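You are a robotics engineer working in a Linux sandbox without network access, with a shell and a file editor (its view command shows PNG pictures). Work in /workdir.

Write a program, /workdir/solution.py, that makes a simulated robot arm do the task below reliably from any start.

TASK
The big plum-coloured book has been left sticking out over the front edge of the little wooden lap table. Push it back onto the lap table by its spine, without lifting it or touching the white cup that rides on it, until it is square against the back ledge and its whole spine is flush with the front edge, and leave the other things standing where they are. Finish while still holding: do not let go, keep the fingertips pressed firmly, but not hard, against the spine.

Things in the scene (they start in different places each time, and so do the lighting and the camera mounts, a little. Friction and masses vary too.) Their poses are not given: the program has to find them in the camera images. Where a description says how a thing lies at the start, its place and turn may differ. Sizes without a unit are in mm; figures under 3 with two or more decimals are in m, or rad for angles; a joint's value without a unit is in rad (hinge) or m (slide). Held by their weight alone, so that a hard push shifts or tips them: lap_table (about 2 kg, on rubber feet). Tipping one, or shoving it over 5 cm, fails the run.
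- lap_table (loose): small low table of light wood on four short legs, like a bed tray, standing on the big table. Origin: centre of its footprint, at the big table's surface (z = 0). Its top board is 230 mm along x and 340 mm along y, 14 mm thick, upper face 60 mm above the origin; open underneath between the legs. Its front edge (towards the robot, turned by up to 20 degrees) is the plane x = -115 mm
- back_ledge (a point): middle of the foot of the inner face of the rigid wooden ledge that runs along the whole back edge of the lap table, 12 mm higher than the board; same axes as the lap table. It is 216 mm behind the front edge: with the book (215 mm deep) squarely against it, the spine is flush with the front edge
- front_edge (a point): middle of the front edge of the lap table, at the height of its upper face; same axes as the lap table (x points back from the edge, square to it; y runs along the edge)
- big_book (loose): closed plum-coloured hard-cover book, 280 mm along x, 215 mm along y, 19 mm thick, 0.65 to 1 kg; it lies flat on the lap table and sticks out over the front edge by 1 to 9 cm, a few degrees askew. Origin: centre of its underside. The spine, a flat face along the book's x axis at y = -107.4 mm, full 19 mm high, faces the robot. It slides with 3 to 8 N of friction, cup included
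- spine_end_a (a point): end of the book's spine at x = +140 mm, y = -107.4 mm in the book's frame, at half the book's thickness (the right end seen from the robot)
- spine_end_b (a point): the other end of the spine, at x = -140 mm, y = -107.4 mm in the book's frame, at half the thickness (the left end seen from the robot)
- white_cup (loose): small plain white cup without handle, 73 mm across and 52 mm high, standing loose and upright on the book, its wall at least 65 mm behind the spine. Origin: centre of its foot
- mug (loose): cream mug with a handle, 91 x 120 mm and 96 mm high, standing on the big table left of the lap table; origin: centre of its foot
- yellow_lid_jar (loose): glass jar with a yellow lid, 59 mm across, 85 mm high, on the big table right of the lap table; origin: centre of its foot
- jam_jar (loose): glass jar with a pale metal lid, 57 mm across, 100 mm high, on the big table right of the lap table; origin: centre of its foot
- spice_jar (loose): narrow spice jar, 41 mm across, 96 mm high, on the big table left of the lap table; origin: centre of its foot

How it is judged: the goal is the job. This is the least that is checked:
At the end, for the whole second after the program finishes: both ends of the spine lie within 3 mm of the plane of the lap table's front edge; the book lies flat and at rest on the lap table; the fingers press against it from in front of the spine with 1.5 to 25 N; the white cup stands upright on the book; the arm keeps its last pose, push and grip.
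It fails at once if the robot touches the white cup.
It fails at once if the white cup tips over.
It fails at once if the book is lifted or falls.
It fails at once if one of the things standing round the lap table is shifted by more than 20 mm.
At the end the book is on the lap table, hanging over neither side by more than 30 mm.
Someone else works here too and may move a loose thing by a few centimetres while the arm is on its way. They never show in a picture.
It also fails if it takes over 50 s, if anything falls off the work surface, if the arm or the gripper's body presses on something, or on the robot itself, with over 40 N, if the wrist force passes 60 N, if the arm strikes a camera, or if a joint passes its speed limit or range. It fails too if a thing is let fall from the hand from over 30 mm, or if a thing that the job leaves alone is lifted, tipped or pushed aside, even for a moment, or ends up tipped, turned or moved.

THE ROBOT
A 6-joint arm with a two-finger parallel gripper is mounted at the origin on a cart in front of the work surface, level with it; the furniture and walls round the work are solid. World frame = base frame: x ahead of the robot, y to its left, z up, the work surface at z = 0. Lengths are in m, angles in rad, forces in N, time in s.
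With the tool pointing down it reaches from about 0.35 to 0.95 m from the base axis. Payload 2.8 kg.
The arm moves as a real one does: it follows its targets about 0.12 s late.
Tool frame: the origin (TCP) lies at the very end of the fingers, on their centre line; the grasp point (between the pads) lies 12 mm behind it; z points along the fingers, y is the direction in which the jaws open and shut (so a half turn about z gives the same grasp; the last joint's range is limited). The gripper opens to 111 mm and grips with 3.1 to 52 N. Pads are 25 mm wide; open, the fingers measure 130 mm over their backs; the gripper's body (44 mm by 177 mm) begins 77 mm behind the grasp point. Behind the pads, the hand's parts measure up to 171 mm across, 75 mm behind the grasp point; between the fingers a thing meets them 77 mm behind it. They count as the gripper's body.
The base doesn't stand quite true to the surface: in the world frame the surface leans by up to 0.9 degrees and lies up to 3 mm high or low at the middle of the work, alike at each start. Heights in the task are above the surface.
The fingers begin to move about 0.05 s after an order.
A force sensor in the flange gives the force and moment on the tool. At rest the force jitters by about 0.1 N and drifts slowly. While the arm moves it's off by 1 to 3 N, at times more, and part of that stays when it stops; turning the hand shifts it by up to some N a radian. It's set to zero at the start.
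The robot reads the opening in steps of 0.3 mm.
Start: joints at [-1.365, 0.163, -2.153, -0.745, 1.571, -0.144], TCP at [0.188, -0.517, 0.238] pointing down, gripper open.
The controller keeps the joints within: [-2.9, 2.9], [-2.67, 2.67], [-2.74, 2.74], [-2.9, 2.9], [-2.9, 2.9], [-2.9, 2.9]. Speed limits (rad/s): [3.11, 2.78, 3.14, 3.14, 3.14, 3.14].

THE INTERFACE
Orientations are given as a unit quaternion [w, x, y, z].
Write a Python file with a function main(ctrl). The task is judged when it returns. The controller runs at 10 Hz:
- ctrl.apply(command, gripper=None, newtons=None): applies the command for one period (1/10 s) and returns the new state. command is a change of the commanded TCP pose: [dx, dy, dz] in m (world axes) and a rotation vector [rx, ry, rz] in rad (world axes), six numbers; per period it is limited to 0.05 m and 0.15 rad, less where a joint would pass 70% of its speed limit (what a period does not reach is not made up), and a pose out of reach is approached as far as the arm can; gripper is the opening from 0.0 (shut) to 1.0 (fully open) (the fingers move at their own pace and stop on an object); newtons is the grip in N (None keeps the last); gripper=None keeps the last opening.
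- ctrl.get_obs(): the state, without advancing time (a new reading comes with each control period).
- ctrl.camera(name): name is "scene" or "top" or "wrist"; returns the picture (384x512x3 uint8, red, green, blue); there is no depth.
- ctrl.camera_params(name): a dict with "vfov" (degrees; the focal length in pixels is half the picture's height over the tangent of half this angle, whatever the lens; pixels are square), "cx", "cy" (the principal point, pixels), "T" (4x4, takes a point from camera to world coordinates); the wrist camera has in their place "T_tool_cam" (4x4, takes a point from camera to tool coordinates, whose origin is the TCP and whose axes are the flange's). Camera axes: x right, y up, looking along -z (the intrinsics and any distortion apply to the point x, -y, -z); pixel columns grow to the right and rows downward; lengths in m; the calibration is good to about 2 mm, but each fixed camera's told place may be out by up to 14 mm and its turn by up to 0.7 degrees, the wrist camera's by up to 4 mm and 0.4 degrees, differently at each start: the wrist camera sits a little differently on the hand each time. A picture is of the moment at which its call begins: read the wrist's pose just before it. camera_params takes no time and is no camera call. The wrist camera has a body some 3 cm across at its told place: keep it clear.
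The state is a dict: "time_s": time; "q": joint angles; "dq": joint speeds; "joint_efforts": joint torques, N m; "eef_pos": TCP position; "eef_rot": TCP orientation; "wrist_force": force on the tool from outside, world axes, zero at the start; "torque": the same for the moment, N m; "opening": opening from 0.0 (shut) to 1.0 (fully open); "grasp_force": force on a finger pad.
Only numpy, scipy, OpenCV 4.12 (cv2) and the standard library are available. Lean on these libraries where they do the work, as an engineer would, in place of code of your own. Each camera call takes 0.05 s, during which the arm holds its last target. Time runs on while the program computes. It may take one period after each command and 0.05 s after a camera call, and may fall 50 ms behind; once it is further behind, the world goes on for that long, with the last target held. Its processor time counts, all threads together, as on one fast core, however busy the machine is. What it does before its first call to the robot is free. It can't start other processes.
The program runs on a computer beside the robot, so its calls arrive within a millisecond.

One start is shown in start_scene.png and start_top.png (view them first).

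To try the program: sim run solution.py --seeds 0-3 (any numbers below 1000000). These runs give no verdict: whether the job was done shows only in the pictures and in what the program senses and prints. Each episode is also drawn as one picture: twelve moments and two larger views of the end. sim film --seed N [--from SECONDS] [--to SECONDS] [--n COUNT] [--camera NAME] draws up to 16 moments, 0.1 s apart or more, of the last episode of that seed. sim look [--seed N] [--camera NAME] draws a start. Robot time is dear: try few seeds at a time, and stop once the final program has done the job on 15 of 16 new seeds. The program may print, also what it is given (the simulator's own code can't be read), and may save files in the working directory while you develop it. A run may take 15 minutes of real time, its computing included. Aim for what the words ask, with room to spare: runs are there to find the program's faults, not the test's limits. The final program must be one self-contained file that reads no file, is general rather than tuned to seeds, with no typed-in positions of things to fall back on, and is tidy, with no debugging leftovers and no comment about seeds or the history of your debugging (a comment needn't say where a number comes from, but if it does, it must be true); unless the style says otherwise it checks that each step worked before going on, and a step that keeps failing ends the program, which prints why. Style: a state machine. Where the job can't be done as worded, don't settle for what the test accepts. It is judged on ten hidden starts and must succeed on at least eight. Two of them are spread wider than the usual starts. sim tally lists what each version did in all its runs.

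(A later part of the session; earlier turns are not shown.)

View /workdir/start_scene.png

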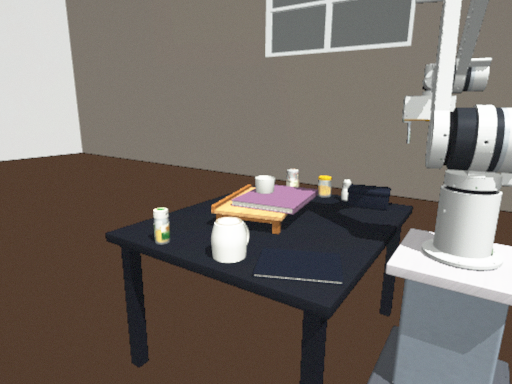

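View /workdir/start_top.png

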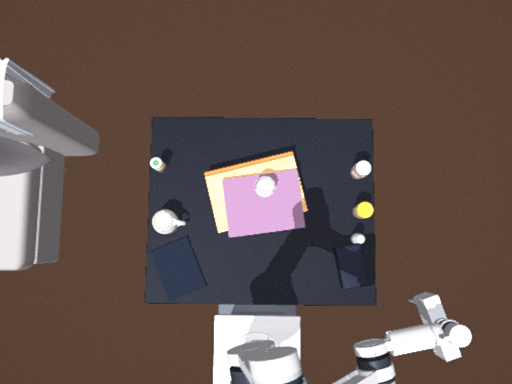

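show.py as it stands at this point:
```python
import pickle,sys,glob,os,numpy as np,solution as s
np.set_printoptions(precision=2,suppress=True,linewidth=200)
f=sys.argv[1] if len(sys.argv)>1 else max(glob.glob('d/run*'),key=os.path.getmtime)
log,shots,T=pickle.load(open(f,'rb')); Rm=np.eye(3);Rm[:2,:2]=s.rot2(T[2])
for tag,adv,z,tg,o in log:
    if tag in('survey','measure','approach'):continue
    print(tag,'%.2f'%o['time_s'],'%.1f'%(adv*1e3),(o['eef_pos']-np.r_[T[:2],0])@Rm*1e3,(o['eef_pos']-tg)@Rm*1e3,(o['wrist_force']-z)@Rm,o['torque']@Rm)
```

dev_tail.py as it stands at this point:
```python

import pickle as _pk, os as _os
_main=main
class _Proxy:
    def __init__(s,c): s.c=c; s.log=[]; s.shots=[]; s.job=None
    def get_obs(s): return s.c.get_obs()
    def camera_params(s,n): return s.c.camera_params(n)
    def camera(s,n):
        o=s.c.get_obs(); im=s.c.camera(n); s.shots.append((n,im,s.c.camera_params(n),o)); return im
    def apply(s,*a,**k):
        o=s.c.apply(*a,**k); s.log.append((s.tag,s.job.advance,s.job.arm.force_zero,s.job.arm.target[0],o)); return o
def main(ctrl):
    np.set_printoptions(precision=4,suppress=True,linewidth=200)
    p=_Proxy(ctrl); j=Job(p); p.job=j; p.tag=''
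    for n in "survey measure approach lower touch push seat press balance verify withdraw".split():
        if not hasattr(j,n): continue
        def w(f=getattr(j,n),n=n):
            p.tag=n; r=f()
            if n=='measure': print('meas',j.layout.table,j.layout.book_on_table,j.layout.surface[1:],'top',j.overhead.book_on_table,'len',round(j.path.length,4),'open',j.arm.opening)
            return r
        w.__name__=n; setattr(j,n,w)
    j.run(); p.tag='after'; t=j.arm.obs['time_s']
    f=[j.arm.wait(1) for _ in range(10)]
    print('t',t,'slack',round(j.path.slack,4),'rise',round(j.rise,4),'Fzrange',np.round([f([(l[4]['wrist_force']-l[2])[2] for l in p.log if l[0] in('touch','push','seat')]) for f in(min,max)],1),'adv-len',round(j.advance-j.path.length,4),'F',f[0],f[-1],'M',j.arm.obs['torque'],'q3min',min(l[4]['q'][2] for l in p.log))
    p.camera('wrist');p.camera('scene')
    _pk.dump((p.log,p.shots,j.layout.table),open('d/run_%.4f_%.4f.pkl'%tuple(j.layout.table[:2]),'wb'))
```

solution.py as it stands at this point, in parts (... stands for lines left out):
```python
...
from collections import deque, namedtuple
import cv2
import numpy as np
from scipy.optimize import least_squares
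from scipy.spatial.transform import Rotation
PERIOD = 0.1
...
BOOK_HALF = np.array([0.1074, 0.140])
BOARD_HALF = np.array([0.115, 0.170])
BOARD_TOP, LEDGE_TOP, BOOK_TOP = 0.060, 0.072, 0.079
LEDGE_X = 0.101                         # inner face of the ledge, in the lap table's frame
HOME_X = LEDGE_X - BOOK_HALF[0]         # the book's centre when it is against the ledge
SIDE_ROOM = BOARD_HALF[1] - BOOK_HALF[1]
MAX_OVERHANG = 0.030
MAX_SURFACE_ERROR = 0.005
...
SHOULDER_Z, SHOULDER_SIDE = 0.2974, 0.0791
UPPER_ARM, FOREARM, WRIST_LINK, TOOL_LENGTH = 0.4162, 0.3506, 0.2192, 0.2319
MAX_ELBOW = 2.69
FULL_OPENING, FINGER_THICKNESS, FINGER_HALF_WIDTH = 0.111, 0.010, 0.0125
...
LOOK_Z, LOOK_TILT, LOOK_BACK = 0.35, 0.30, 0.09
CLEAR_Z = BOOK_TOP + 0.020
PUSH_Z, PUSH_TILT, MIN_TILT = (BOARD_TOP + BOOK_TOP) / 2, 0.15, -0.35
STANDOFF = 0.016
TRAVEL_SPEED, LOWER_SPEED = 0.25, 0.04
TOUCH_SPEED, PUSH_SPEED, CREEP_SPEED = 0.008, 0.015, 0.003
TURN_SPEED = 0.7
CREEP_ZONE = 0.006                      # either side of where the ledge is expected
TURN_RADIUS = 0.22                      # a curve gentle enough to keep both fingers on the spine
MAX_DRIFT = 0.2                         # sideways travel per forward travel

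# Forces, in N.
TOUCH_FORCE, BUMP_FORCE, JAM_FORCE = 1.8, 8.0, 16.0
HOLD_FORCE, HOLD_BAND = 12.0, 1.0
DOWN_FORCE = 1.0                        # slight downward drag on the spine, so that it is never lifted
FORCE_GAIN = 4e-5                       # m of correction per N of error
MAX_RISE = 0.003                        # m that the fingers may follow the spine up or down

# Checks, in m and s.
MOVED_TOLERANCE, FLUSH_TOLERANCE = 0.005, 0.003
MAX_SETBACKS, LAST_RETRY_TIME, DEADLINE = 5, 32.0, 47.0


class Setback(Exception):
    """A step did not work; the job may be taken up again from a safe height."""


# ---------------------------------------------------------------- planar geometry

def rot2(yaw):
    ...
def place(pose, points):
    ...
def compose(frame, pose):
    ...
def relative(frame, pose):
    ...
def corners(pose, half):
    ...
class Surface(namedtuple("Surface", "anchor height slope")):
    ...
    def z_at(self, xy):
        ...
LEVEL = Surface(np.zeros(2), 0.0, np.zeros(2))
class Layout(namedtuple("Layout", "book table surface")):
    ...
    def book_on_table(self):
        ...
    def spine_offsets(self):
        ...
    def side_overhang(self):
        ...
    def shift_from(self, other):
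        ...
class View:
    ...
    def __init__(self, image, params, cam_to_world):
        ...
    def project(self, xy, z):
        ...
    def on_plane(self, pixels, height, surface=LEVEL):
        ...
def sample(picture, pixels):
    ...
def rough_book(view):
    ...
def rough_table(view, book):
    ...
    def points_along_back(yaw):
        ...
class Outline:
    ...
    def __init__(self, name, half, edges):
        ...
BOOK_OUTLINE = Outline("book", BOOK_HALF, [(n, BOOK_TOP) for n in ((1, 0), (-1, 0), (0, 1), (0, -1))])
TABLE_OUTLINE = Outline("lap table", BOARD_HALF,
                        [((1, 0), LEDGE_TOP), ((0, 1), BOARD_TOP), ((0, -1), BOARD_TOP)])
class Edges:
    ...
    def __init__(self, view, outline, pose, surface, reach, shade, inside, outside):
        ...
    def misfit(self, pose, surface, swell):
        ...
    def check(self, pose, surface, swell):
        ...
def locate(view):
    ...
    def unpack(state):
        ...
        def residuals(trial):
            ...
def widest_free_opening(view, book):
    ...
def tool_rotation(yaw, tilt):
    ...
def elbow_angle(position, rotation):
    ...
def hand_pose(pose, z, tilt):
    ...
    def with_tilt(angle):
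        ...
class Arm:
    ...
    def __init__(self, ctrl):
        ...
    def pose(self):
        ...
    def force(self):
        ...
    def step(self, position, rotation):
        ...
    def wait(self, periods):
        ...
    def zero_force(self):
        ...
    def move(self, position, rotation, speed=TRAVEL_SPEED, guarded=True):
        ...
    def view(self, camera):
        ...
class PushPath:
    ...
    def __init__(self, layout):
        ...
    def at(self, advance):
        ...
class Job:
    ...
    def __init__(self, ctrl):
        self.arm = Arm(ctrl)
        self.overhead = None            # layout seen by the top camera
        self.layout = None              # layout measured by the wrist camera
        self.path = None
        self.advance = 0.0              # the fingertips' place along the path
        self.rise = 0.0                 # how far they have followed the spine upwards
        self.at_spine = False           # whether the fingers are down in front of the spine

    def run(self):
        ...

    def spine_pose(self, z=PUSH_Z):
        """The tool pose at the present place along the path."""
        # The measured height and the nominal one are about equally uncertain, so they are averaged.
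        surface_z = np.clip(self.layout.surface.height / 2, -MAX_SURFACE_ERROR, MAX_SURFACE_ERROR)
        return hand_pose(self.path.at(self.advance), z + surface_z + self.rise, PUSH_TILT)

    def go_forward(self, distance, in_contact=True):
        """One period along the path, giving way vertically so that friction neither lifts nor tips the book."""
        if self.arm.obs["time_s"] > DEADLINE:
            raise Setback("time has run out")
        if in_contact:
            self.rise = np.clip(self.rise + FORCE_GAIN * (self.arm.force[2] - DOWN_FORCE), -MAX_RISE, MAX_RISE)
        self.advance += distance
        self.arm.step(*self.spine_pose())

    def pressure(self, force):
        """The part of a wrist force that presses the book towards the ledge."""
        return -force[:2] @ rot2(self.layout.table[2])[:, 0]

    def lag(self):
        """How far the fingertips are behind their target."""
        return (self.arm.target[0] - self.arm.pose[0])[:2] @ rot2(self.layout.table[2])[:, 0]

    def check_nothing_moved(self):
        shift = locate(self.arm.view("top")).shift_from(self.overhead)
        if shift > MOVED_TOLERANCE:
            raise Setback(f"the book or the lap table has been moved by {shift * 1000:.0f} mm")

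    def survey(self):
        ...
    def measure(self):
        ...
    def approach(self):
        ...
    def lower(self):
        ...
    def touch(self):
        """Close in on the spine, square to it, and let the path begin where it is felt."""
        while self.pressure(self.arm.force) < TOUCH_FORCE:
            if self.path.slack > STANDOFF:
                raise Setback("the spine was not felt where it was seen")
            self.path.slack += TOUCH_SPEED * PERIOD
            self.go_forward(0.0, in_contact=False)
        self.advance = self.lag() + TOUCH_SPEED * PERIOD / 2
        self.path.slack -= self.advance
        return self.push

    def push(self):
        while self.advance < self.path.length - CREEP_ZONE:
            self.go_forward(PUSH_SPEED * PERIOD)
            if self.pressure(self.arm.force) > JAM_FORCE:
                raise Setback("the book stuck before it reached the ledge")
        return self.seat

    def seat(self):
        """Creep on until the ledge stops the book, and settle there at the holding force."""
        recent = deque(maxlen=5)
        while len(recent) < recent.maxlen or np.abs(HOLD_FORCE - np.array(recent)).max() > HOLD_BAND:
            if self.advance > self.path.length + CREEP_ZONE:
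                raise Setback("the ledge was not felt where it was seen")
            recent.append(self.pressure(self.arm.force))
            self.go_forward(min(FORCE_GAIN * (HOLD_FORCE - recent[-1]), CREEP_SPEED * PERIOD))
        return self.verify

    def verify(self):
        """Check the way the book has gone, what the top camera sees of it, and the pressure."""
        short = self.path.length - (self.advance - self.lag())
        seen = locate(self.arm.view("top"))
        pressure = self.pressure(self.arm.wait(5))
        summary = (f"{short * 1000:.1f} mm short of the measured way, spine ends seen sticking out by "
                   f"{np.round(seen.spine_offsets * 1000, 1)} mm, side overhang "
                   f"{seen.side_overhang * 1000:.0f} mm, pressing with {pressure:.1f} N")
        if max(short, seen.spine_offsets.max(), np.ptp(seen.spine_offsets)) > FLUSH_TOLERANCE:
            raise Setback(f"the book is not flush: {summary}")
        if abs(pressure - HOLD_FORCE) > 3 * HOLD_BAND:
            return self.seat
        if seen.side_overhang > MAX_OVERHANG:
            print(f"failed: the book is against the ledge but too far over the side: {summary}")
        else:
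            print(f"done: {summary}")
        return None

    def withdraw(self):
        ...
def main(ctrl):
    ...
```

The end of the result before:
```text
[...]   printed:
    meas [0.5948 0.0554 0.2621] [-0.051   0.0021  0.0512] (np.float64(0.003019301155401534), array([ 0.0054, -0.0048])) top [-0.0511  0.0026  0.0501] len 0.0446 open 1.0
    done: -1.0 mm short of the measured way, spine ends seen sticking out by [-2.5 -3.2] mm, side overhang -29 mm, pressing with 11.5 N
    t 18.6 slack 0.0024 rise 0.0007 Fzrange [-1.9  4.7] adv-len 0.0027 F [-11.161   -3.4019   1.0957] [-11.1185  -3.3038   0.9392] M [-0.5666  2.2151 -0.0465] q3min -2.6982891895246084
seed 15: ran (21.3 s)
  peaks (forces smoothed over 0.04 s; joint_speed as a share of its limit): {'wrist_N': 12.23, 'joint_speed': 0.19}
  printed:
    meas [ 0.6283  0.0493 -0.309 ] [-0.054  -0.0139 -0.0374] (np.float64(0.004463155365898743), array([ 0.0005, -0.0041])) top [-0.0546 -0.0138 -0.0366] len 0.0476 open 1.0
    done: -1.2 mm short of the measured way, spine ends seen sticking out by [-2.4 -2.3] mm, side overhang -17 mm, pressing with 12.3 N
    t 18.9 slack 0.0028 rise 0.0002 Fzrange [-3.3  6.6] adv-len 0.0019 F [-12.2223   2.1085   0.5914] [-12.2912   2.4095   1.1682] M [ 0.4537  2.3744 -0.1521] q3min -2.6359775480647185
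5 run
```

```bash
cd /workdir; python3 show.py d/run_0.6288*.pkl | grep -e seat -e push | tail -62; cat > diffs.py <<'E'
import pickle,glob,os,sys,cv2,numpy as np
fs=sorted(glob.glob('d/run*'),key=os.path.getmtime)[-int(sys.argv[1]):]; out=[]
for f in fs:
    _,sh,_=pickle.load(open(f,'rb')); t=[s[1] for s in sh if s[0]=='top']
    a,b=[cv2.cvtColor(i,cv2.COLOR_RGB2GRAY)[100:290,135:390] for i in (t[0],t[-1])]
    out.append(cv2.resize(np.dstack([b,b,a]),None,fx=1.8,fy=1.8))
while len(out)%4: out.append(out[0]*0)
cv2.imwrite('m.png',np.vstack([np.hstack(out[i:i+4]) for i in range(0,len(out),4)]))
E
python3 diffs.py 8
```

View /workdir/m.png

```text
push 14.05 34.7 [-136.49   10.48   70.99] [-0.14 -0.82  0.67] [-3.71 -1.36  0.53] [-0.28  0.8  -0.25]
push 14.15 36.2 [-134.97   10.85   70.97] [-0.12 -0.45  0.67] [-3.79 -1.12  0.36] [-0.25  0.84 -0.24]
push 14.25 37.7 [-133.47   11.05   70.96] [-0.11 -0.25  0.68] [-4.11 -0.65  0.12] [-0.15  0.86 -0.16]
push 14.35 39.2 [-132.03   11.06   70.92] [-0.17 -0.24  0.67] [-4.58 -0.65  1.19] [-0.08  0.91 -0.11]
seat 14.45 39.5 [-130.64   11.09   70.93] [-0.28 -0.21  0.71] [-4.41 -0.3   1.16] [-0.    0.88 -0.07]
seat 14.55 39.8 [-130.06   11.07   70.92] [ 0.   -0.23  0.69] [-5.16 -0.3   0.98] [ 0.03  0.91 -0.04]
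seat 14.65 40.1 [-129.81   11.05   70.89] [-0.05 -0.26  0.65] [-4.95  0.2   2.09] [ 0.07  0.96 -0.03]
seat 14.75 40.4 [-129.54   11.02   70.87] [-0.06 -0.28  0.64] [-4.98  0.21  1.95] [ 0.11  0.96 -0.01]
seat 14.85 40.7 [-129.27   10.97   70.89] [-0.06 -0.33  0.62] [-5.13  0.18  2.2 ] [0.13 0.95 0.01]
seat 14.95 40.9 [-128.98   10.94   70.92] [-0.06 -0.36  0.61] [-4.92  0.02  1.87] [0.14 0.94 0.02]
seat 15.05 41.2 [-128.73   10.93   70.94] [-0.08 -0.37  0.58] [-4.95  0.4   1.59] [0.14 0.92 0.03]
seat 15.15 41.5 [-128.46   10.91   70.94] [-0.1  -0.39  0.55] [-4.67  0.07  0.9 ] [0.12 0.91 0.03]
seat 15.25 41.8 [-128.18   10.89   70.98] [-0.09 -0.41  0.56] [-5.03 -0.05  0.28] [0.12 0.88 0.03]
seat 15.35 42.1 [-127.87   10.87   70.99] [-0.08 -0.43  0.57] [-4.83 -0.38  0.84] [0.13 0.89 0.02]
seat 15.45 42.4 [-127.57   10.86   71.  ] [-0.06 -0.44  0.61] [-4.5   0.16  0.74] [0.1  0.9  0.01]
seat 15.55 42.7 [-127.29   10.87   70.99] [-0.07 -0.43  0.6 ] [-4.48  0.35  1.23] [0.1  0.9  0.02]
seat 15.65 43.0 [-126.99   10.85   70.97] [-0.07 -0.45  0.6 ] [-4.3   0.56  1.18] [0.08 0.89 0.02]
seat 15.75 43.3 [-126.69   10.86   70.96] [-0.07 -0.44  0.58] [-4.75  0.13  1.15] [0.08 0.9  0.02]
seat 15.85 43.6 [-126.4    10.85   70.95] [-0.07 -0.45  0.56] [-4.9   0.21  1.15] [0.07 0.92 0.01]
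seat 15.95 43.8 [-126.11   10.87   70.94] [-0.07 -0.43  0.54] [-5.68  0.35  1.77] [0.07 0.93 0.02]
seat 16.05 44.1 [-125.82   10.84   70.92] [-0.08 -0.46  0.52] [-5.57  0.01  2.24] [0.07 0.95 0.01]
seat 16.15 44.4 [-125.62   10.86   70.87] [-0.12 -0.44  0.44] [-5.66 -0.02  3.25] [0.07 0.98 0.01]
seat 16.25 44.6 [-125.35   10.85   71.  ] [-0.11 -0.45  0.52] [-4.14  0.01  1.06] [ 0.07  0.88 -0.01]
seat 16.35 44.9 [-125.09   10.85   71.15] [-0.1  -0.45  0.58] [-3.25 -0.17 -0.99] [ 0.06  0.78 -0.02]
seat 16.45 45.2 [-124.91   10.87   71.11] [-0.23 -0.43  0.54] [-5.39 -0.34 -0.32] [ 0.    1.15 -0.03]
seat 16.55 45.5 [-124.81   10.86   71.05] [-0.42 -0.44  0.55] [-7.78 -0.01  1.16] [0.1  1.53 0.  ]
seat 16.65 45.6 [-124.73   10.84   71.  ] [-0.61 -0.46  0.56] [-9.82  0.08  2.76] [ 0.11  1.88 -0.  ]
seat 16.75 45.7 [-124.69   10.84   70.94] [-0.74 -0.46  0.49] [-11.26   0.27   3.72] [0.13 2.1  0.  ]
seat 16.85 45.8 [-124.66   10.85   70.91] [-0.79 -0.46  0.39] [-12.03   0.18   5.17] [0.14 2.2  0.01]
seat 16.95 45.8 [-124.64   10.84   70.89] [-0.8  -0.46  0.26] [-11.77   0.01   6.43] [0.14 2.22 0.01]
seat 17.05 45.8 [-124.67   10.85   70.91] [-0.83 -0.45  0.12] [-11.16  -0.34   4.5 ] [0.11 2.12 0.  ]
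seat 17.15 45.8 [-124.71   10.87   71.06] [-0.89 -0.43  0.05] [-9.68 -0.55  0.72] [ 0.03  1.89 -0.01]
seat 17.25 45.9 [-124.77   10.87   71.12] [-0.98 -0.43 -0.03] [-8.51 -0.32 -0.46] [-0.02  1.74 -0.01]
seat 17.35 46.0 [-124.79   10.88   71.12] [-1.09 -0.42 -0.02] [-7.97 -0.4  -0.22] [-0.03  1.66 -0.02]
seat 17.45 46.2 [-124.77   10.88   71.11] [-1.21 -0.42  0.03] [-9.07 -0.51 -0.05] [-0.01  1.76 -0.  ]
seat 17.55 46.3 [-124.62   10.83   71.06] [-1.22 -0.47  0.03] [-12.12   0.04   1.83] [0.13 2.45 0.03]
seat 17.65 46.3 [-124.61   10.83   71.03] [-1.33 -0.47  0.05] [-13.28   0.39   2.8 ] [0.16 2.56 0.04]
seat 17.75 46.3 [-124.6    10.83   71.02] [-1.31 -0.47  0.  ] [-13.53   0.17   3.03] [0.15 2.55 0.03]
seat 17.85 46.2 [-124.61   10.82   71.01] [-1.27 -0.48 -0.08] [-13.06  -0.01   3.1 ] [0.16 2.52 0.04]
seat 17.95 46.1 [-124.61   10.83   71.02] [-1.21 -0.47 -0.16] [-12.99   0.42   3.11] [0.15 2.49 0.03]
seat 18.05 46.1 [-124.63   10.84   70.99] [-1.19 -0.46 -0.27] [-12.97   0.05   3.65] [0.14 2.45 0.04]
seat 18.15 46.1 [-124.63   10.85   70.99] [-1.15 -0.45 -0.35] [-12.78  -0.11   3.33] [0.13 2.4  0.03]
seat 18.25 46.0 [-124.65   10.85   71.11] [-1.13 -0.45 -0.34] [-11.65   0.02   0.03] [0.07 2.31 0.03]
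seat 18.35 46.1 [-124.67   10.86   71.2 ] [-1.12 -0.44 -0.34] [-10.82  -0.27  -1.73] [0.05 2.23 0.02]
seat 18.45 46.1 [-124.68   10.85   71.2 ] [-1.14 -0.45 -0.31] [-10.63  -0.    -1.49] [0.05 2.22 0.02]
seat 18.55 46.2 [-124.67   10.84   71.21] [-1.18 -0.46 -0.18] [-11.26  -0.08  -1.65] [0.05 2.23 0.02]
seat 18.65 46.2 [-124.69   10.84   71.19] [-1.25 -0.46 -0.1 ] [-10.89  -0.15  -1.57] [0.05 2.22 0.02]
seat 18.75 46.2 [-124.68   10.84   71.2 ] [-1.28 -0.46  0.01] [-11.21   0.3   -1.51] [0.06 2.22 0.02]
seat 18.85 46.3 [-124.69   10.84   71.2 ] [-1.32 -0.46  0.11] [-10.51  -0.31  -1.66] [0.05 2.22 0.01]
seat 18.95 46.3 [-124.67   10.84   71.2 ] [-1.34 -0.46  0.22] [-10.51  -0.13  -1.52] [0.06 2.22 0.02]
seat 19.05 46.4 [-124.69   10.85   71.2 ] [-1.42 -0.45  0.32] [-10.68  -0.14  -1.39] [0.05 2.22 0.02]
seat 19.15 46.4 [-124.68   10.85   71.19] [-1.47 -0.45  0.41] [-10.79  -0.18  -1.51] [0.05 2.22 0.02]
seat 19.25 46.5 [-124.68   10.85   71.2 ] [-1.52 -0.45  0.52] [-10.73  -0.15  -1.28] [0.04 2.23 0.02]
seat 19.35 46.5 [-124.69   10.85   71.19] [-1.58 -0.45  0.61] [-10.7   -0.11  -1.65] [0.04 2.22 0.02]
seat 19.45 46.6 [-124.69   10.84   71.2 ] [-1.63 -0.46  0.71] [-10.72   0.18  -1.32] [0.04 2.23 0.02]
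seat 19.55 46.6 [-124.62   10.83   71.2 ] [-1.61 -0.47  0.82] [-13.64   0.08  -1.64] [0.14 2.8  0.06]
seat 19.65 46.6 [-124.41   10.79   71.3 ] [-1.45 -0.52  1.01] [-12.13   0.61  -3.7 ] [0.2  2.61 0.06]
seat 19.75 46.6 [-124.39   10.78   71.31] [-1.37 -0.52  1.12] [-12.19   0.8   -3.84] [0.21 2.62 0.05]
seat 19.85 46.6 [-124.39   10.79   71.3 ] [-1.36 -0.51  1.3 ] [-12.03   0.8   -3.63] [0.2  2.62 0.05]
seat 19.95 46.6 [-124.4   10.8   71.3] [-1.36 -0.51  1.49] [-11.95   0.87  -3.87] [0.2  2.62 0.05]
seat 20.05 46.6 [-124.4    10.78   71.3 ] [-1.37 -0.52  1.68] [-12.14   0.46  -3.44] [0.21 2.62 0.05]
seat 20.15 46.6 [-124.4    10.78   71.3 ] [-1.37 -0.52  1.87] [-12.34   0.49  -3.78] [0.21 2.62 0.05]
```

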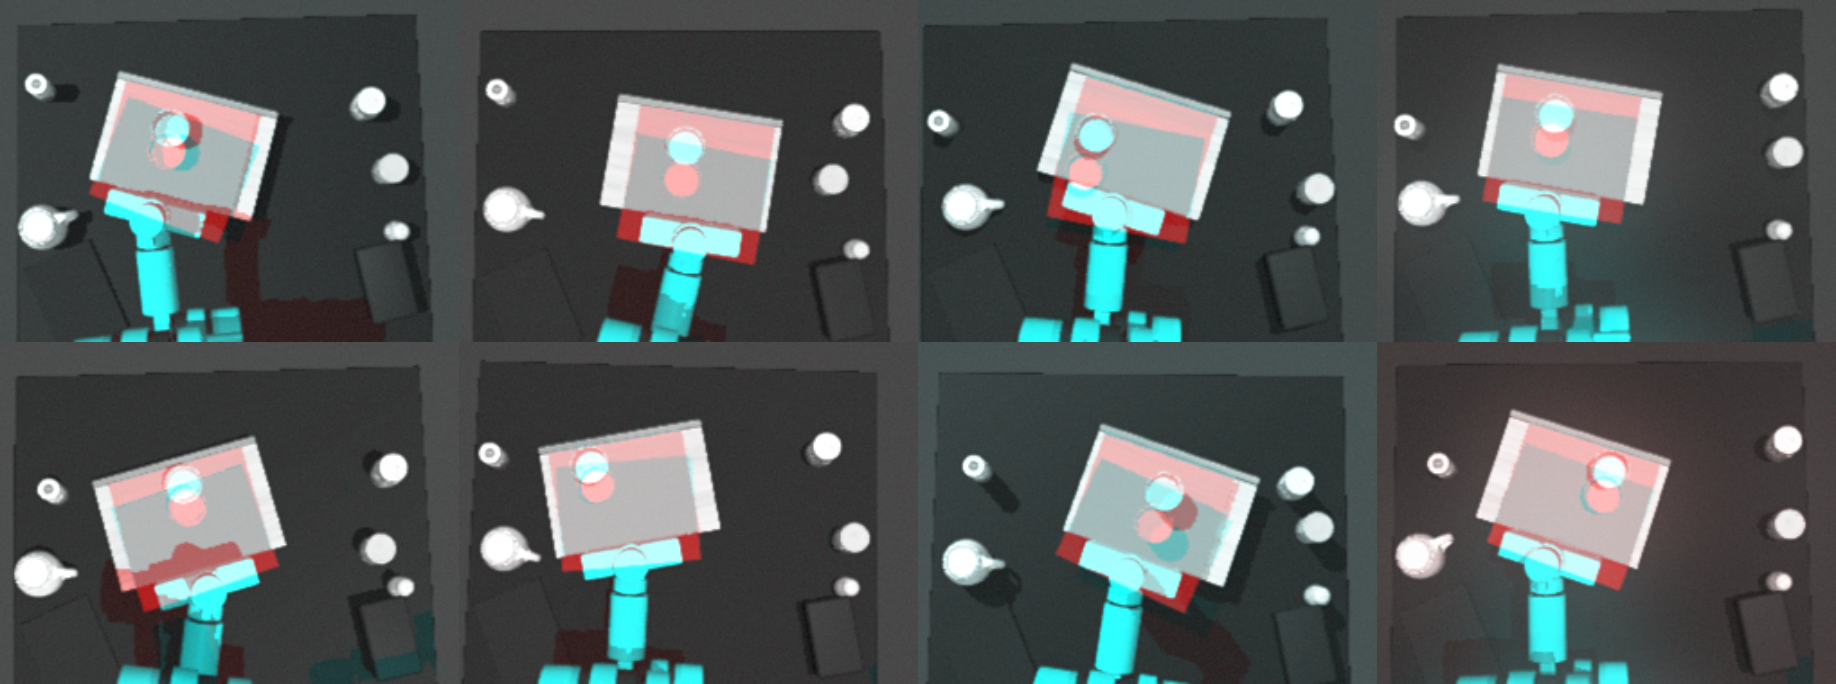

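```bash
cd /workdir; python3 - <<'E'
s=open('solution.py').read()
def rep(a,b):
    global s
    assert a in s,a
    s=s.replace(a,b)
rep("""HOLD_FORCE, HOLD_BAND = 12.0, 1.0
DOWN_FORCE = 1.0                        # slight downward drag on the spine, so that it is never lifted
""","""HOLD_EXTRA, HOLD_RANGE = 5.5, (9.0, 13.0)   # the holding force is the sliding friction and this much more
HOLD_BAND = 1.2
PUSH_DRAG, SEAT_DRAG = 1.0, 3.0         # downward drag on the spine, so that it is never lifted
""")
rep("def go_forward(self, distance, in_contact=True):","def go_forward(self, distance, drag=None):")
rep('''"""One period along the path, giving way vertically so that friction neither lifts nor tips the book."""''','''"""One period along the path, giving way vertically to keep a given downward drag on the spine."""''')
rep("if in_contact:","if drag is not None:")
rep("self.arm.force[2] - DOWN_FORCE","self.arm.force[2] - drag")
rep("self.go_forward(0.0, in_contact=False)","self.go_forward(0.0)")
rep("""        self.path.slack -= self.advance
""","""        self.path.slack -= self.advance
        self.check_nothing_moved()
""")
a=s.index("    def push(self)"); b=s.index("    def verify")
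s=s[:a]+'''    def push(self):
        """Push to just short of the ledge, and learn how hard the book is to slide."""
        friction = [self.pressure(self.arm.force)]
        while self.advance < self.path.length - CREEP_ZONE:
            self.go_forward(PUSH_SPEED * PERIOD, PUSH_DRAG)
            friction.append(self.pressure(self.arm.force))
            if friction[-1] > JAM_FORCE:
                raise Setback("the book stuck before it reached the ledge")
        self.hold_force = np.clip(np.median(friction) + HOLD_EXTRA, *HOLD_RANGE)
        return self.seat

    def seat(self):
        """Creep on until the ledge stops the book, and settle there at the holding force."""
        steady = 0
        while steady < 5:
            if self.advance > self.path.length + STANDOFF:
                raise Setback("the ledge was not felt where it was seen")
            error = self.hold_force - self.pressure(self.arm.force)
            lifting = self.arm.force[2] < -1.0 and self.rise > -MAX_RISE
            steady = steady + 1 if abs(error) < HOLD_BAND and not lifting else 0
            self.go_forward(min(FORCE_GAIN * error, CREEP_SPEED * PERIOD), SEAT_DRAG)
        return self.verify

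'''+s[b:]
rep("""        if max(short, seen.spine_offsets.max(), np.ptp(seen.spine_offsets)) > FLUSH_TOLERANCE:""",
"""        if short > FLUSH_TOLERANCE or max(seen.spine_offsets.max(), np.ptp(seen.spine_offsets)) > SEEN_TOLERANCE:""")
rep("MOVED_TOLERANCE, FLUSH_TOLERANCE = 0.005, 0.003","MOVED_TOLERANCE, FLUSH_TOLERANCE, SEEN_TOLERANCE = 0.006, 0.002, 0.003")
rep("abs(pressure - HOLD_FORCE) > 3 * HOLD_BAND","abs(pressure - self.hold_force) > 2 * HOLD_BAND")
rep("""        self.at_spine = False           #""","""        self.hold_force = None
        self.at_spine = False           #""")
open('solution.py','w').write(s)
E
cat solution.py > exp.py; cat >> exp.py <<'E'
def main(ctrl):
    np.set_printoptions(precision=2,suppress=True,linewidth=200)
    j=Job(ctrl); j.run(); a=j.arm
    for i in range(30):
        j.go_forward(.0002,1.0); print(i,round((j.advance-j.lag())*1e3,2),round(j.pressure(a.force),1),round(a.force[2],1))
        if j.pressure(a.force)>32: break
    j.withdraw()
    for z,x in((.18,.40),(.18,.36),(.10,.36),(.07,.36),(.07,.345),(.07,.33)):
        try:
            p,r=hand_pose(np.array([x,0.,0.]),z,.15); a.move(p,r,.1); print(x,z,r.as_euler('ZYX'),a.obs['q'],a.obs['joint_efforts'],(a.pose[0]-p)*1e3)
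        except Setback as e: print(x,z,e)
E
sim run exp.py --seeds 12
```

```text
seed 12: ran (45.15 s)
  peaks (forces smoothed over 0.04 s; joint_speed as a share of its limit): {'wrist_N': 16.14, 'joint_speed': 0.31}
  printed:
    done: -1.4 mm short of the measured way, spine ends seen sticking out by [-2.3 -2.4] mm, side overhang -18 mm, pressing with 9.8 N
    0 45.47 10.0 -4.0
    1 45.6 12.9 -4.2
    2 45.86 11.8 -3.4
    3 45.91 13.5 -2.0
    4 46.04 12.2 -2.5
    5 46.36 11.9 -3.1
    6 46.55 12.4 -3.1
    7 46.75 12.2 -2.6
    8 46.94 12.3 -3.0
    9 47.13 12.6 -2.5
    10 47.39 12.6 -2.9
    11 47.58 12.7 -2.9
    12 47.78 13.0 -2.7
    13 47.97 13.3 -2.5
    14 48.17 13.3 -2.1
    15 48.36 13.4 -1.9
    16 48.56 13.1 -2.3
    17 48.76 13.6 -1.3
    18 48.96 13.8 -1.9
    19 49.17 13.3 -1.8
    20 49.37 13.2 -1.4
    21 49.57 13.2 -1.0
    22 49.77 13.3 -1.0
    23 49.97 13.6 -0.1
    24 50.17 13.3 -0.7
    25 50.37 13.7 -0.4
    26 50.55 13.8 -0.6
    27 50.77 14.1 -0.2
    28 50.97 14.0 -0.5
    29 51.16 13.8 -0.4
    0.4 0.18 [ 0.   -0.04  3.14] [-0.21 -0.03 -2.69 -1.13  1.58 -0.21] [-14.2  -28.61   1.17  -0.26  -0.92   0.71] [ 0.11 -0.43  0.65]
    0.36 0.18 [0.   0.06 3.14] [-0.22 -0.19 -2.69 -0.88  1.56 -0.22] [-14.59  -9.36  12.85  -0.18  -0.93  -0.71] [-0.73 -0.26  0.36]
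    0.36 0.1 [0.   0.19 3.14] [-0.21  0.16 -2.69 -1.09  1.53 -0.2 ] [14.93 -7.14 19.05 -8.21 -0.96  0.71] [-0.78 -0.38  0.09]
    0.36 0.07 [0.   0.23 3.14] [-0.2   0.3  -2.69 -1.2   1.53 -0.2 ] [ 15.06 -25.3   18.98  -8.17  -0.96   0.71] [-0.82 -0.23 -0.34]
    0.345 0.07 [0.   0.27 3.14] [-0.2   0.25 -2.69 -1.11  1.52 -0.2 ] [ -5.11 -17.15  13.49   0.13  -0.98   0.52] [1.4  0.15 1.79]
    0.33 0.07 [0.   0.32 3.14] [-0.21  0.21 -2.69 -1.02  1.51 -0.2 ] [-14.63 -18.54   9.66   0.22  -0.98   0.34] [ 0.96 -0.55  1.49]
seed 12 drawn, picture: /workdir/pics/film_12_12.png
1 run
```

```bash
cd /workdir; python3 - <<'E'
s=open('solution.py').read()
def rep(a,b):
    global s
    assert a in s,a
    s=s.replace(a,b)
a=s.index("# Forces, in N."); b=s.index("class Setback")
s=s[:a]+'''MAX_STRAY = 0.0025                      # how far the fingertips may leave the spine's mid height
MAX_RISE = 0.006                        # how far their target may, to overcome the joints' friction

# Forces, in N.
TOUCH_FORCE, BUMP_FORCE, JAM_FORCE = 1.8, 8.0, 15.0
HOLD_EXTRA = 4.5                        # the holding force is the book's sliding friction plus this
HOLD_RANGE, HOLD_BAND = (8.0, 12.0), 1.2
PUSH_DRAG, SEAT_DRAG = 1.0, 2.0         # downward drag on the spine, against lifting it
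FORCE_GAIN = 5e-5                       # m of correction per period and N of error

# Checks, in m and s.
MOVED_TOLERANCE = 0.006                 # for a shift between two pictures of the top camera
TRAVEL_TOLERANCE, SEEN_TOLERANCE = 0.002, 0.003
OVERRUN_STEP, TABLE_SLIP = 0.004, 0.0015
MAX_SETBACKS, LAST_RETRY_TIME, DEADLINE = 5, 34.0, 47.0


'''+s[b:]
rep("travel per forward travel\n\nMAX_STRAY","travel per forward travel\nMAX_STRAY")
a=s.index("    def go_forward"); b=s.index("    def pressure")
s=s[:a]+'''    def go_forward(self, distance, drag=None):
        """One period along the path, giving way vertically to keep a given downward drag on the spine."""
        if self.arm.obs["time_s"] > DEADLINE:
            raise Setback("time has run out")
        if drag is not None:
            correction = FORCE_GAIN * (self.arm.force[2] - drag)
            if self.stray() * np.sign(correction) < MAX_STRAY:
                self.rise = np.clip(self.rise + correction, -MAX_RISE, MAX_RISE)
        self.advance += distance
        self.arm.step(*self.spine_pose())

    def stray(self):
        """How far the fingertips are above the spine's mid height."""
        return self.arm.pose[0][2] - self.arm.target[0][2] + self.rise

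'''+s[b:]
rep("    def check_nothing_moved",'''    def way_left(self):
        """How far the book is from the ledge, going by the way the fingertips have come."""
        return self.path.length - self.advance + self.lag()

    def check_nothing_moved''')
a=s.index("        self.hold_force = np.clip"); b=s.index("        seen = locate(self.arm.view(\"top\"))\n        pressure")
s=s[:a]+'''        self.hold_force = np.clip(np.median(friction) + HOLD_EXTRA, *HOLD_RANGE)
        self.overrun = OVERRUN_STEP
        return self.seat

    def seat(self):
        """Creep on until the ledge stops the book, and settle there at the holding force."""
        steady, creep = 0, CREEP_SPEED * PERIOD
        while steady < 5:
            if self.way_left() < -self.overrun:
                return self.check_overrun
            error = self.hold_force - self.pressure(self.arm.force)
            on_the_way = self.way_left() > TRAVEL_TOLERANCE / 2 and error > -2 * HOLD_BAND
            lifting = self.arm.force[2] < -1.0 and self.rise > -MAX_RISE and self.stray() > -MAX_STRAY
            steady = 0 if abs(error) > HOLD_BAND or on_the_way or lifting else steady + 1
            self.go_forward(creep if on_the_way else min(FORCE_GAIN * error, creep), SEAT_DRAG)
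        return self.verify

    def check_overrun(self):
        """The book has gone further than measured: ease off if the lap table is sliding with it."""
        pressure = self.pressure(self.arm.force)
        if self.overrun > STANDOFF:
            raise Setback("the ledge was not felt where it was seen")
        if relative(self.overhead.table, locate(self.arm.view("top")).table)[0] > TABLE_SLIP:
            self.hold_force = max(min(pressure, self.hold_force) - 2 * HOLD_BAND, HOLD_RANGE[0] / 2)
            print(f"the lap table gives way at {pressure:.1f} N: easing off to {self.hold_force:.1f} N")
        self.overrun += OVERRUN_STEP
        return self.seat

    def verify(self):
        """Check the way the book has gone, what the top camera sees of it, and the pressure."""
'''+s[b:]
rep('''        summary = (f"{short * 1000:.1f} mm short of the measured way, spine ends seen sticking out by "
                   f"{np.round(seen.spine_offsets * 1000, 1)} mm, side overhang "
                   f"{seen.side_overhang * 1000:.0f} mm, pressing with {pressure:.1f} N")
        if short > FLUSH_TOLERANCE or max(seen.spine_offsets.max(), np.ptp(seen.spine_offsets)) > SEEN_TOLERANCE:
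''','''        ends = seen.spine_offsets
        summary = (f"way left {self.way_left() * 1000:.1f} mm, spine ends out by {np.round(ends * 1000, 1)} mm, "
                   f"side overhang {seen.side_overhang * 1000:.0f} mm, pressing with {pressure:.1f} N")
        if self.way_left() > TRAVEL_TOLERANCE or max(ends.max(), np.ptp(ends)) > SEEN_TOLERANCE:
''')
rep("        self.hold_force = None\n","        self.hold_force = None\n        self.overrun = None             # how far past the measured way the book may go unchecked\n")
open('solution.py','w').write(s)
d=open('dev_tail.py').read().replace("press balance","check_overrun").replace("'rise',round(j.rise,4)","'rise',round(j.rise,4),'stray',np.round([f([l[4]['eef_pos'][2] for l in p.log if l[0] in('push','seat')]) for f in(min,max)],4),'hold',round(j.hold_force,1)")
open('dev_tail.py','w').write(d)
E
cat solution.py dev_tail.py > dev.py; sim run dev.py --seeds 12 | grep -v drawn;  python3 show.py | grep -e seat -e verify| tail -40; sim run dev.py --seeds 20-23 | grep -v drawn
```

```text
seed 12: ran (29.8 s)
  peaks (forces smoothed over 0.04 s; joint_speed as a share of its limit): {'wrist_N': 18.31, 'joint_speed': 0.2}
  printed:
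    meas [0.6288 0.0883 0.2143] [-0.0505  0.0113 -0.0877] (np.float64(0.005311467209165155), array([ 0.0022, -0.0043])) top [-0.051   0.0113 -0.087 ] len 0.0441 open 1.0
    done: way left -1.0 mm, spine ends out by [-2.2 -2.5] mm, side overhang -18 mm, pressing with 9.1 N
    t 27.4 slack 0.0007 rise -0.0014 stray [0.0678 0.0719] hold 9.0 Fzrange [-4.5 12.8] adv-len 0.0017 F [-9.1454 -0.5846  6.7988] [-9.0719 -0.7303  6.2832] M [0.0611 1.7603 0.1051] q3min -2.6739318436343895
1 run
seat 23.45 41.7 [-124.61   10.75   70.95] [ 3.43 -0.55  2.84] [-6.51  0.8   1.28] [0.36 1.35 0.09]
seat 23.55 41.8 [-124.6    10.75   70.96] [ 3.33 -0.55  2.88] [-6.71  0.96  1.05] [0.36 1.35 0.09]
seat 23.65 41.9 [-124.6    10.75   70.95] [ 3.2  -0.55  2.9 ] [-6.42  0.91  1.03] [0.36 1.34 0.09]
seat 23.75 42.0 [-124.61   10.75   70.95] [ 3.08 -0.55  2.95] [-6.97  1.16  1.28] [0.36 1.35 0.09]
seat 23.85 42.1 [-124.6    10.75   70.96] [ 2.96 -0.55  3.01] [-6.4   0.61  1.04] [0.36 1.36 0.08]
seat 23.95 42.3 [-124.6    10.75   70.96] [ 2.86 -0.56  3.04] [-6.79  0.89  1.04] [0.35 1.36 0.09]
seat 24.05 42.4 [-124.6    10.75   70.95] [ 2.73 -0.55  3.08] [-6.44  0.91  1.39] [0.36 1.36 0.09]
seat 24.15 42.5 [-124.59   10.75   70.96] [ 2.63 -0.55  3.14] [-6.84  0.86  1.04] [0.36 1.35 0.08]
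seat 24.25 42.6 [-124.59   10.76   70.96] [ 2.5  -0.55  3.17] [-6.55  0.95  1.29] [0.35 1.35 0.09]
seat 24.35 42.7 [-124.6    10.76   70.95] [ 2.38 -0.54  3.21] [-6.68  0.56  1.2 ] [0.35 1.36 0.08]
seat 24.45 42.8 [-124.6    10.75   70.95] [ 2.26 -0.55  3.24] [-6.42  0.89  1.25] [0.35 1.36 0.09]
seat 24.55 43.0 [-124.61   10.75   70.94] [ 2.14 -0.55  3.27] [-6.86  1.14  1.17] [0.36 1.36 0.09]
seat 24.65 43.1 [-124.59   10.75   70.96] [ 2.03 -0.55  3.33] [-6.48  0.89  1.16] [0.36 1.36 0.09]
seat 24.75 43.2 [-124.61   10.76   70.95] [ 1.9  -0.54  3.37] [-6.72  0.94  1.26] [0.36 1.35 0.09]
seat 24.85 43.3 [-124.61   10.75   70.94] [ 1.78 -0.55  3.4 ] [-6.76  0.94  1.03] [0.36 1.35 0.09]
seat 24.95 43.4 [-124.6    10.75   70.95] [ 1.67 -0.55  3.44] [-6.66  0.8   1.24] [0.36 1.36 0.09]
seat 25.05 43.5 [-124.6    10.76   70.96] [ 1.56 -0.54  3.5 ] [-6.56  1.12  1.48] [0.36 1.36 0.09]
seat 25.15 43.7 [-124.61   10.75   70.95] [ 1.44 -0.55  3.53] [-7.02  0.78  0.97] [0.35 1.36 0.09]
seat 25.25 43.8 [-124.61   10.75   70.95] [ 1.31 -0.55  3.55] [-6.81  0.95  1.38] [0.36 1.36 0.08]
seat 25.35 43.9 [-124.6    10.76   70.95] [ 1.22 -0.55  3.61] [-6.64  0.82  0.85] [0.36 1.36 0.09]
seat 25.45 44.0 [-124.6    10.74   70.96] [ 1.11 -0.56  3.64] [-6.5   1.03  1.36] [0.35 1.36 0.09]
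seat 25.55 44.1 [-124.6    10.75   70.95] [ 1.   -0.55  3.69] [-7.02  1.01  1.46] [0.36 1.35 0.09]
seat 25.65 44.2 [-124.6    10.76   70.9 ] [ 0.87 -0.54  3.68] [-6.47  0.87  2.98] [0.34 1.24 0.08]
seat 25.75 44.3 [-124.71   10.78   70.62] [ 0.66 -0.52  3.42] [-4.62  0.22  4.11] [0.18 0.8  0.06]
seat 25.85 44.6 [-124.85   10.79   70.26] [ 0.39 -0.51  3.01] [-2.24  0.2   1.85] [0.05 0.41 0.02]
seat 25.95 44.9 [-124.87   10.82   69.28] [ 0.15 -0.48  1.92] [-2.27  0.38  2.06] [0.12 0.45 0.03]
seat 26.05 45.2 [-124.84   10.8    68.34] [-0.11 -0.5   0.99] [-2.67  0.37  2.26] [0.1  0.49 0.02]
seat 26.15 45.5 [-124.75   10.79   67.88] [-0.33 -0.51  0.53] [-3.85  0.3   4.68] [0.2  0.79 0.03]
seat 26.25 45.7 [-124.62   10.75   67.83] [-0.49 -0.55  0.47] [-7.23  0.57  6.36] [0.33 1.3  0.07]
seat 26.35 45.8 [-124.54   10.74   67.85] [-0.67 -0.56  0.36] [-8.46  0.96  6.63] [0.41 1.6  0.1 ]
seat 26.45 45.8 [-124.52   10.72   67.87] [-0.74 -0.58  0.16] [-9.26  1.22  6.71] [0.44 1.69 0.1 ]
seat 26.55 45.8 [-124.52   10.73   67.86] [-0.76 -0.57 -0.08] [-9.37  1.14  6.91] [0.44 1.7  0.1 ]
seat 26.65 45.8 [-124.52   10.74   67.86] [-0.75 -0.57 -0.32] [-9.24  1.23  6.51] [0.44 1.7  0.1 ]
seat 26.75 45.8 [-124.52   10.72   67.87] [-0.73 -0.58 -0.56] [-9.14  0.83  6.63] [0.44 1.7  0.1 ]
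seat 26.85 45.8 [-124.52   10.72   67.88] [-0.72 -0.58 -0.77] [-8.95  1.2   6.76] [0.44 1.7  0.11]
verify 27.00 45.8 [-124.51   10.73   67.87] [-0.7  -0.57 -1.02] [-9.2   1.24  6.56] [0.45 1.7  0.1 ]
verify 27.10 45.8 [-124.51   10.72   67.88] [-0.7  -0.58 -1.01] [-9.28  1.39  6.6 ] [0.44 1.7  0.1 ]
verify 27.20 45.8 [-124.52   10.73   67.86] [-0.71 -0.57 -1.02] [-9.09  1.45  6.45] [0.44 1.7  0.1 ]
verify 27.30 45.8 [-124.51   10.73   67.87] [-0.7  -0.57 -1.01] [-8.79  0.82  6.49] [0.44 1.7  0.1 ]
verify 27.40 45.8 [-124.53   10.73   67.87] [-0.72 -0.57 -1.02] [-9.1   1.02  6.74] [0.44 1.7  0.1 ]
seed 20: ran (27.05 s)
  peaks (forces smoothed over 0.04 s; joint_speed as a share of its limit): {'wrist_N': 14.48, 'joint_speed': 0.21}
  printed:
    meas [0.6279 0.022  0.1368] [-0.0522 -0.01   -0.0267] (np.float64(0.004789660694865099), array([ 0.0038, -0.0066])) top [-0.0521 -0.0093 -0.0278] len 0.0458 open 1.0
    done: way left -1.8 mm, spine ends out by [-3.5 -3.5] mm, side overhang -22 mm, pressing with 7.2 N
    t 24.65 slack 0.0024 rise -0.0007 stray [0.0676 0.0712] hold 8.0 Fzrange [-4.1  6.5] adv-len 0.0006 F [-7.6823  1.7508 -0.5074] [-7.5886  1.7496 -0.6576] M [ 0.3012  1.7125 -0.2349] q3min -2.689392664002403
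seed 21: ran (25.95 s)
  peaks (forces smoothed over 0.04 s; joint_speed as a share of its limit): {'wrist_N': 14.91, 'joint_speed': 0.17}
  printed:
    meas [ 0.6456 -0.0548 -0.2775] [-0.0518  0.0196 -0.0931] (np.float64(0.005493570875382723), array([ 0.0035, -0.0095])) top [-0.0525  0.0199 -0.093 ] len 0.0454 open 1.0
    done: way left -1.9 mm, spine ends out by [-2.  -2.2] mm, side overhang -9 mm, pressing with 8.6 N
    t 23.55 slack -0.0004 rise -0.0045 stray [0.0696 0.0724] hold 8.6 Fzrange [-4.4  9.3] adv-len -0.0029 F [-8.4405  2.2928  1.3043] [-8.4428  2.1919  1.3158] M [ 0.4199  1.7087 -0.0815] q3min -2.5848668844494753
seed 22: ran (29.45 s)
  peaks (forces smoothed over 0.04 s; joint_speed as a share of its limit): {'wrist_N': 16.17, 'joint_speed': 0.2}
  printed:
    meas [0.6413 0.0376 0.1209] [-0.0586  0.02    0.0806] (np.float64(0.001990233927757421), array([ 0.0071, -0.0078])) top [-0.06    0.02    0.0789] len 0.0522 open 1.0
    done: way left -2.2 mm, spine ends out by [-2.6 -2.2] mm, side overhang -9 mm, pressing with 7.9 N
    t 27.05 slack 0.001 rise -0.0028 stray [0.0657 0.0701] hold 8.9 Fzrange [-4.9  8.5] adv-len 0.0034 F [-7.8092  1.4164  0.1816] [-8.2897  1.543   0.1352] M [ 0.2123  1.7453 -0.2091] q3min -2.6728159984186344
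seed 23: ran (29.45 s)
  peaks (forces smoothed over 0.04 s; joint_speed as a share of its limit): {'wrist_N': 17.89, 'joint_speed': 0.21}
  printed:
    meas [0.6077 0.066  0.2508] [-0.0392  0.0055 -0.0013] (np.float64(0.005632586311069468), array([ 0.0026, -0.0081])) top [-0.0396  0.0049 -0.0018] len 0.0328 open 1.0
    done: way left -1.6 mm, spine ends out by [-2.  -2.8] mm, side overhang -25 mm, pressing with 8.7 N
    t 27.05 slack 0.0039 rise -0.0007 stray [0.0695 0.0716] hold 9.6 Fzrange [-5.8 10.7] adv-len 0.0028 F [-8.8048 -0.0908  7.6164] [-8.8704 -0.1754  7.5904] M [0.1904 1.4357 0.3764] q3min -2.692515800998531
4 run
```

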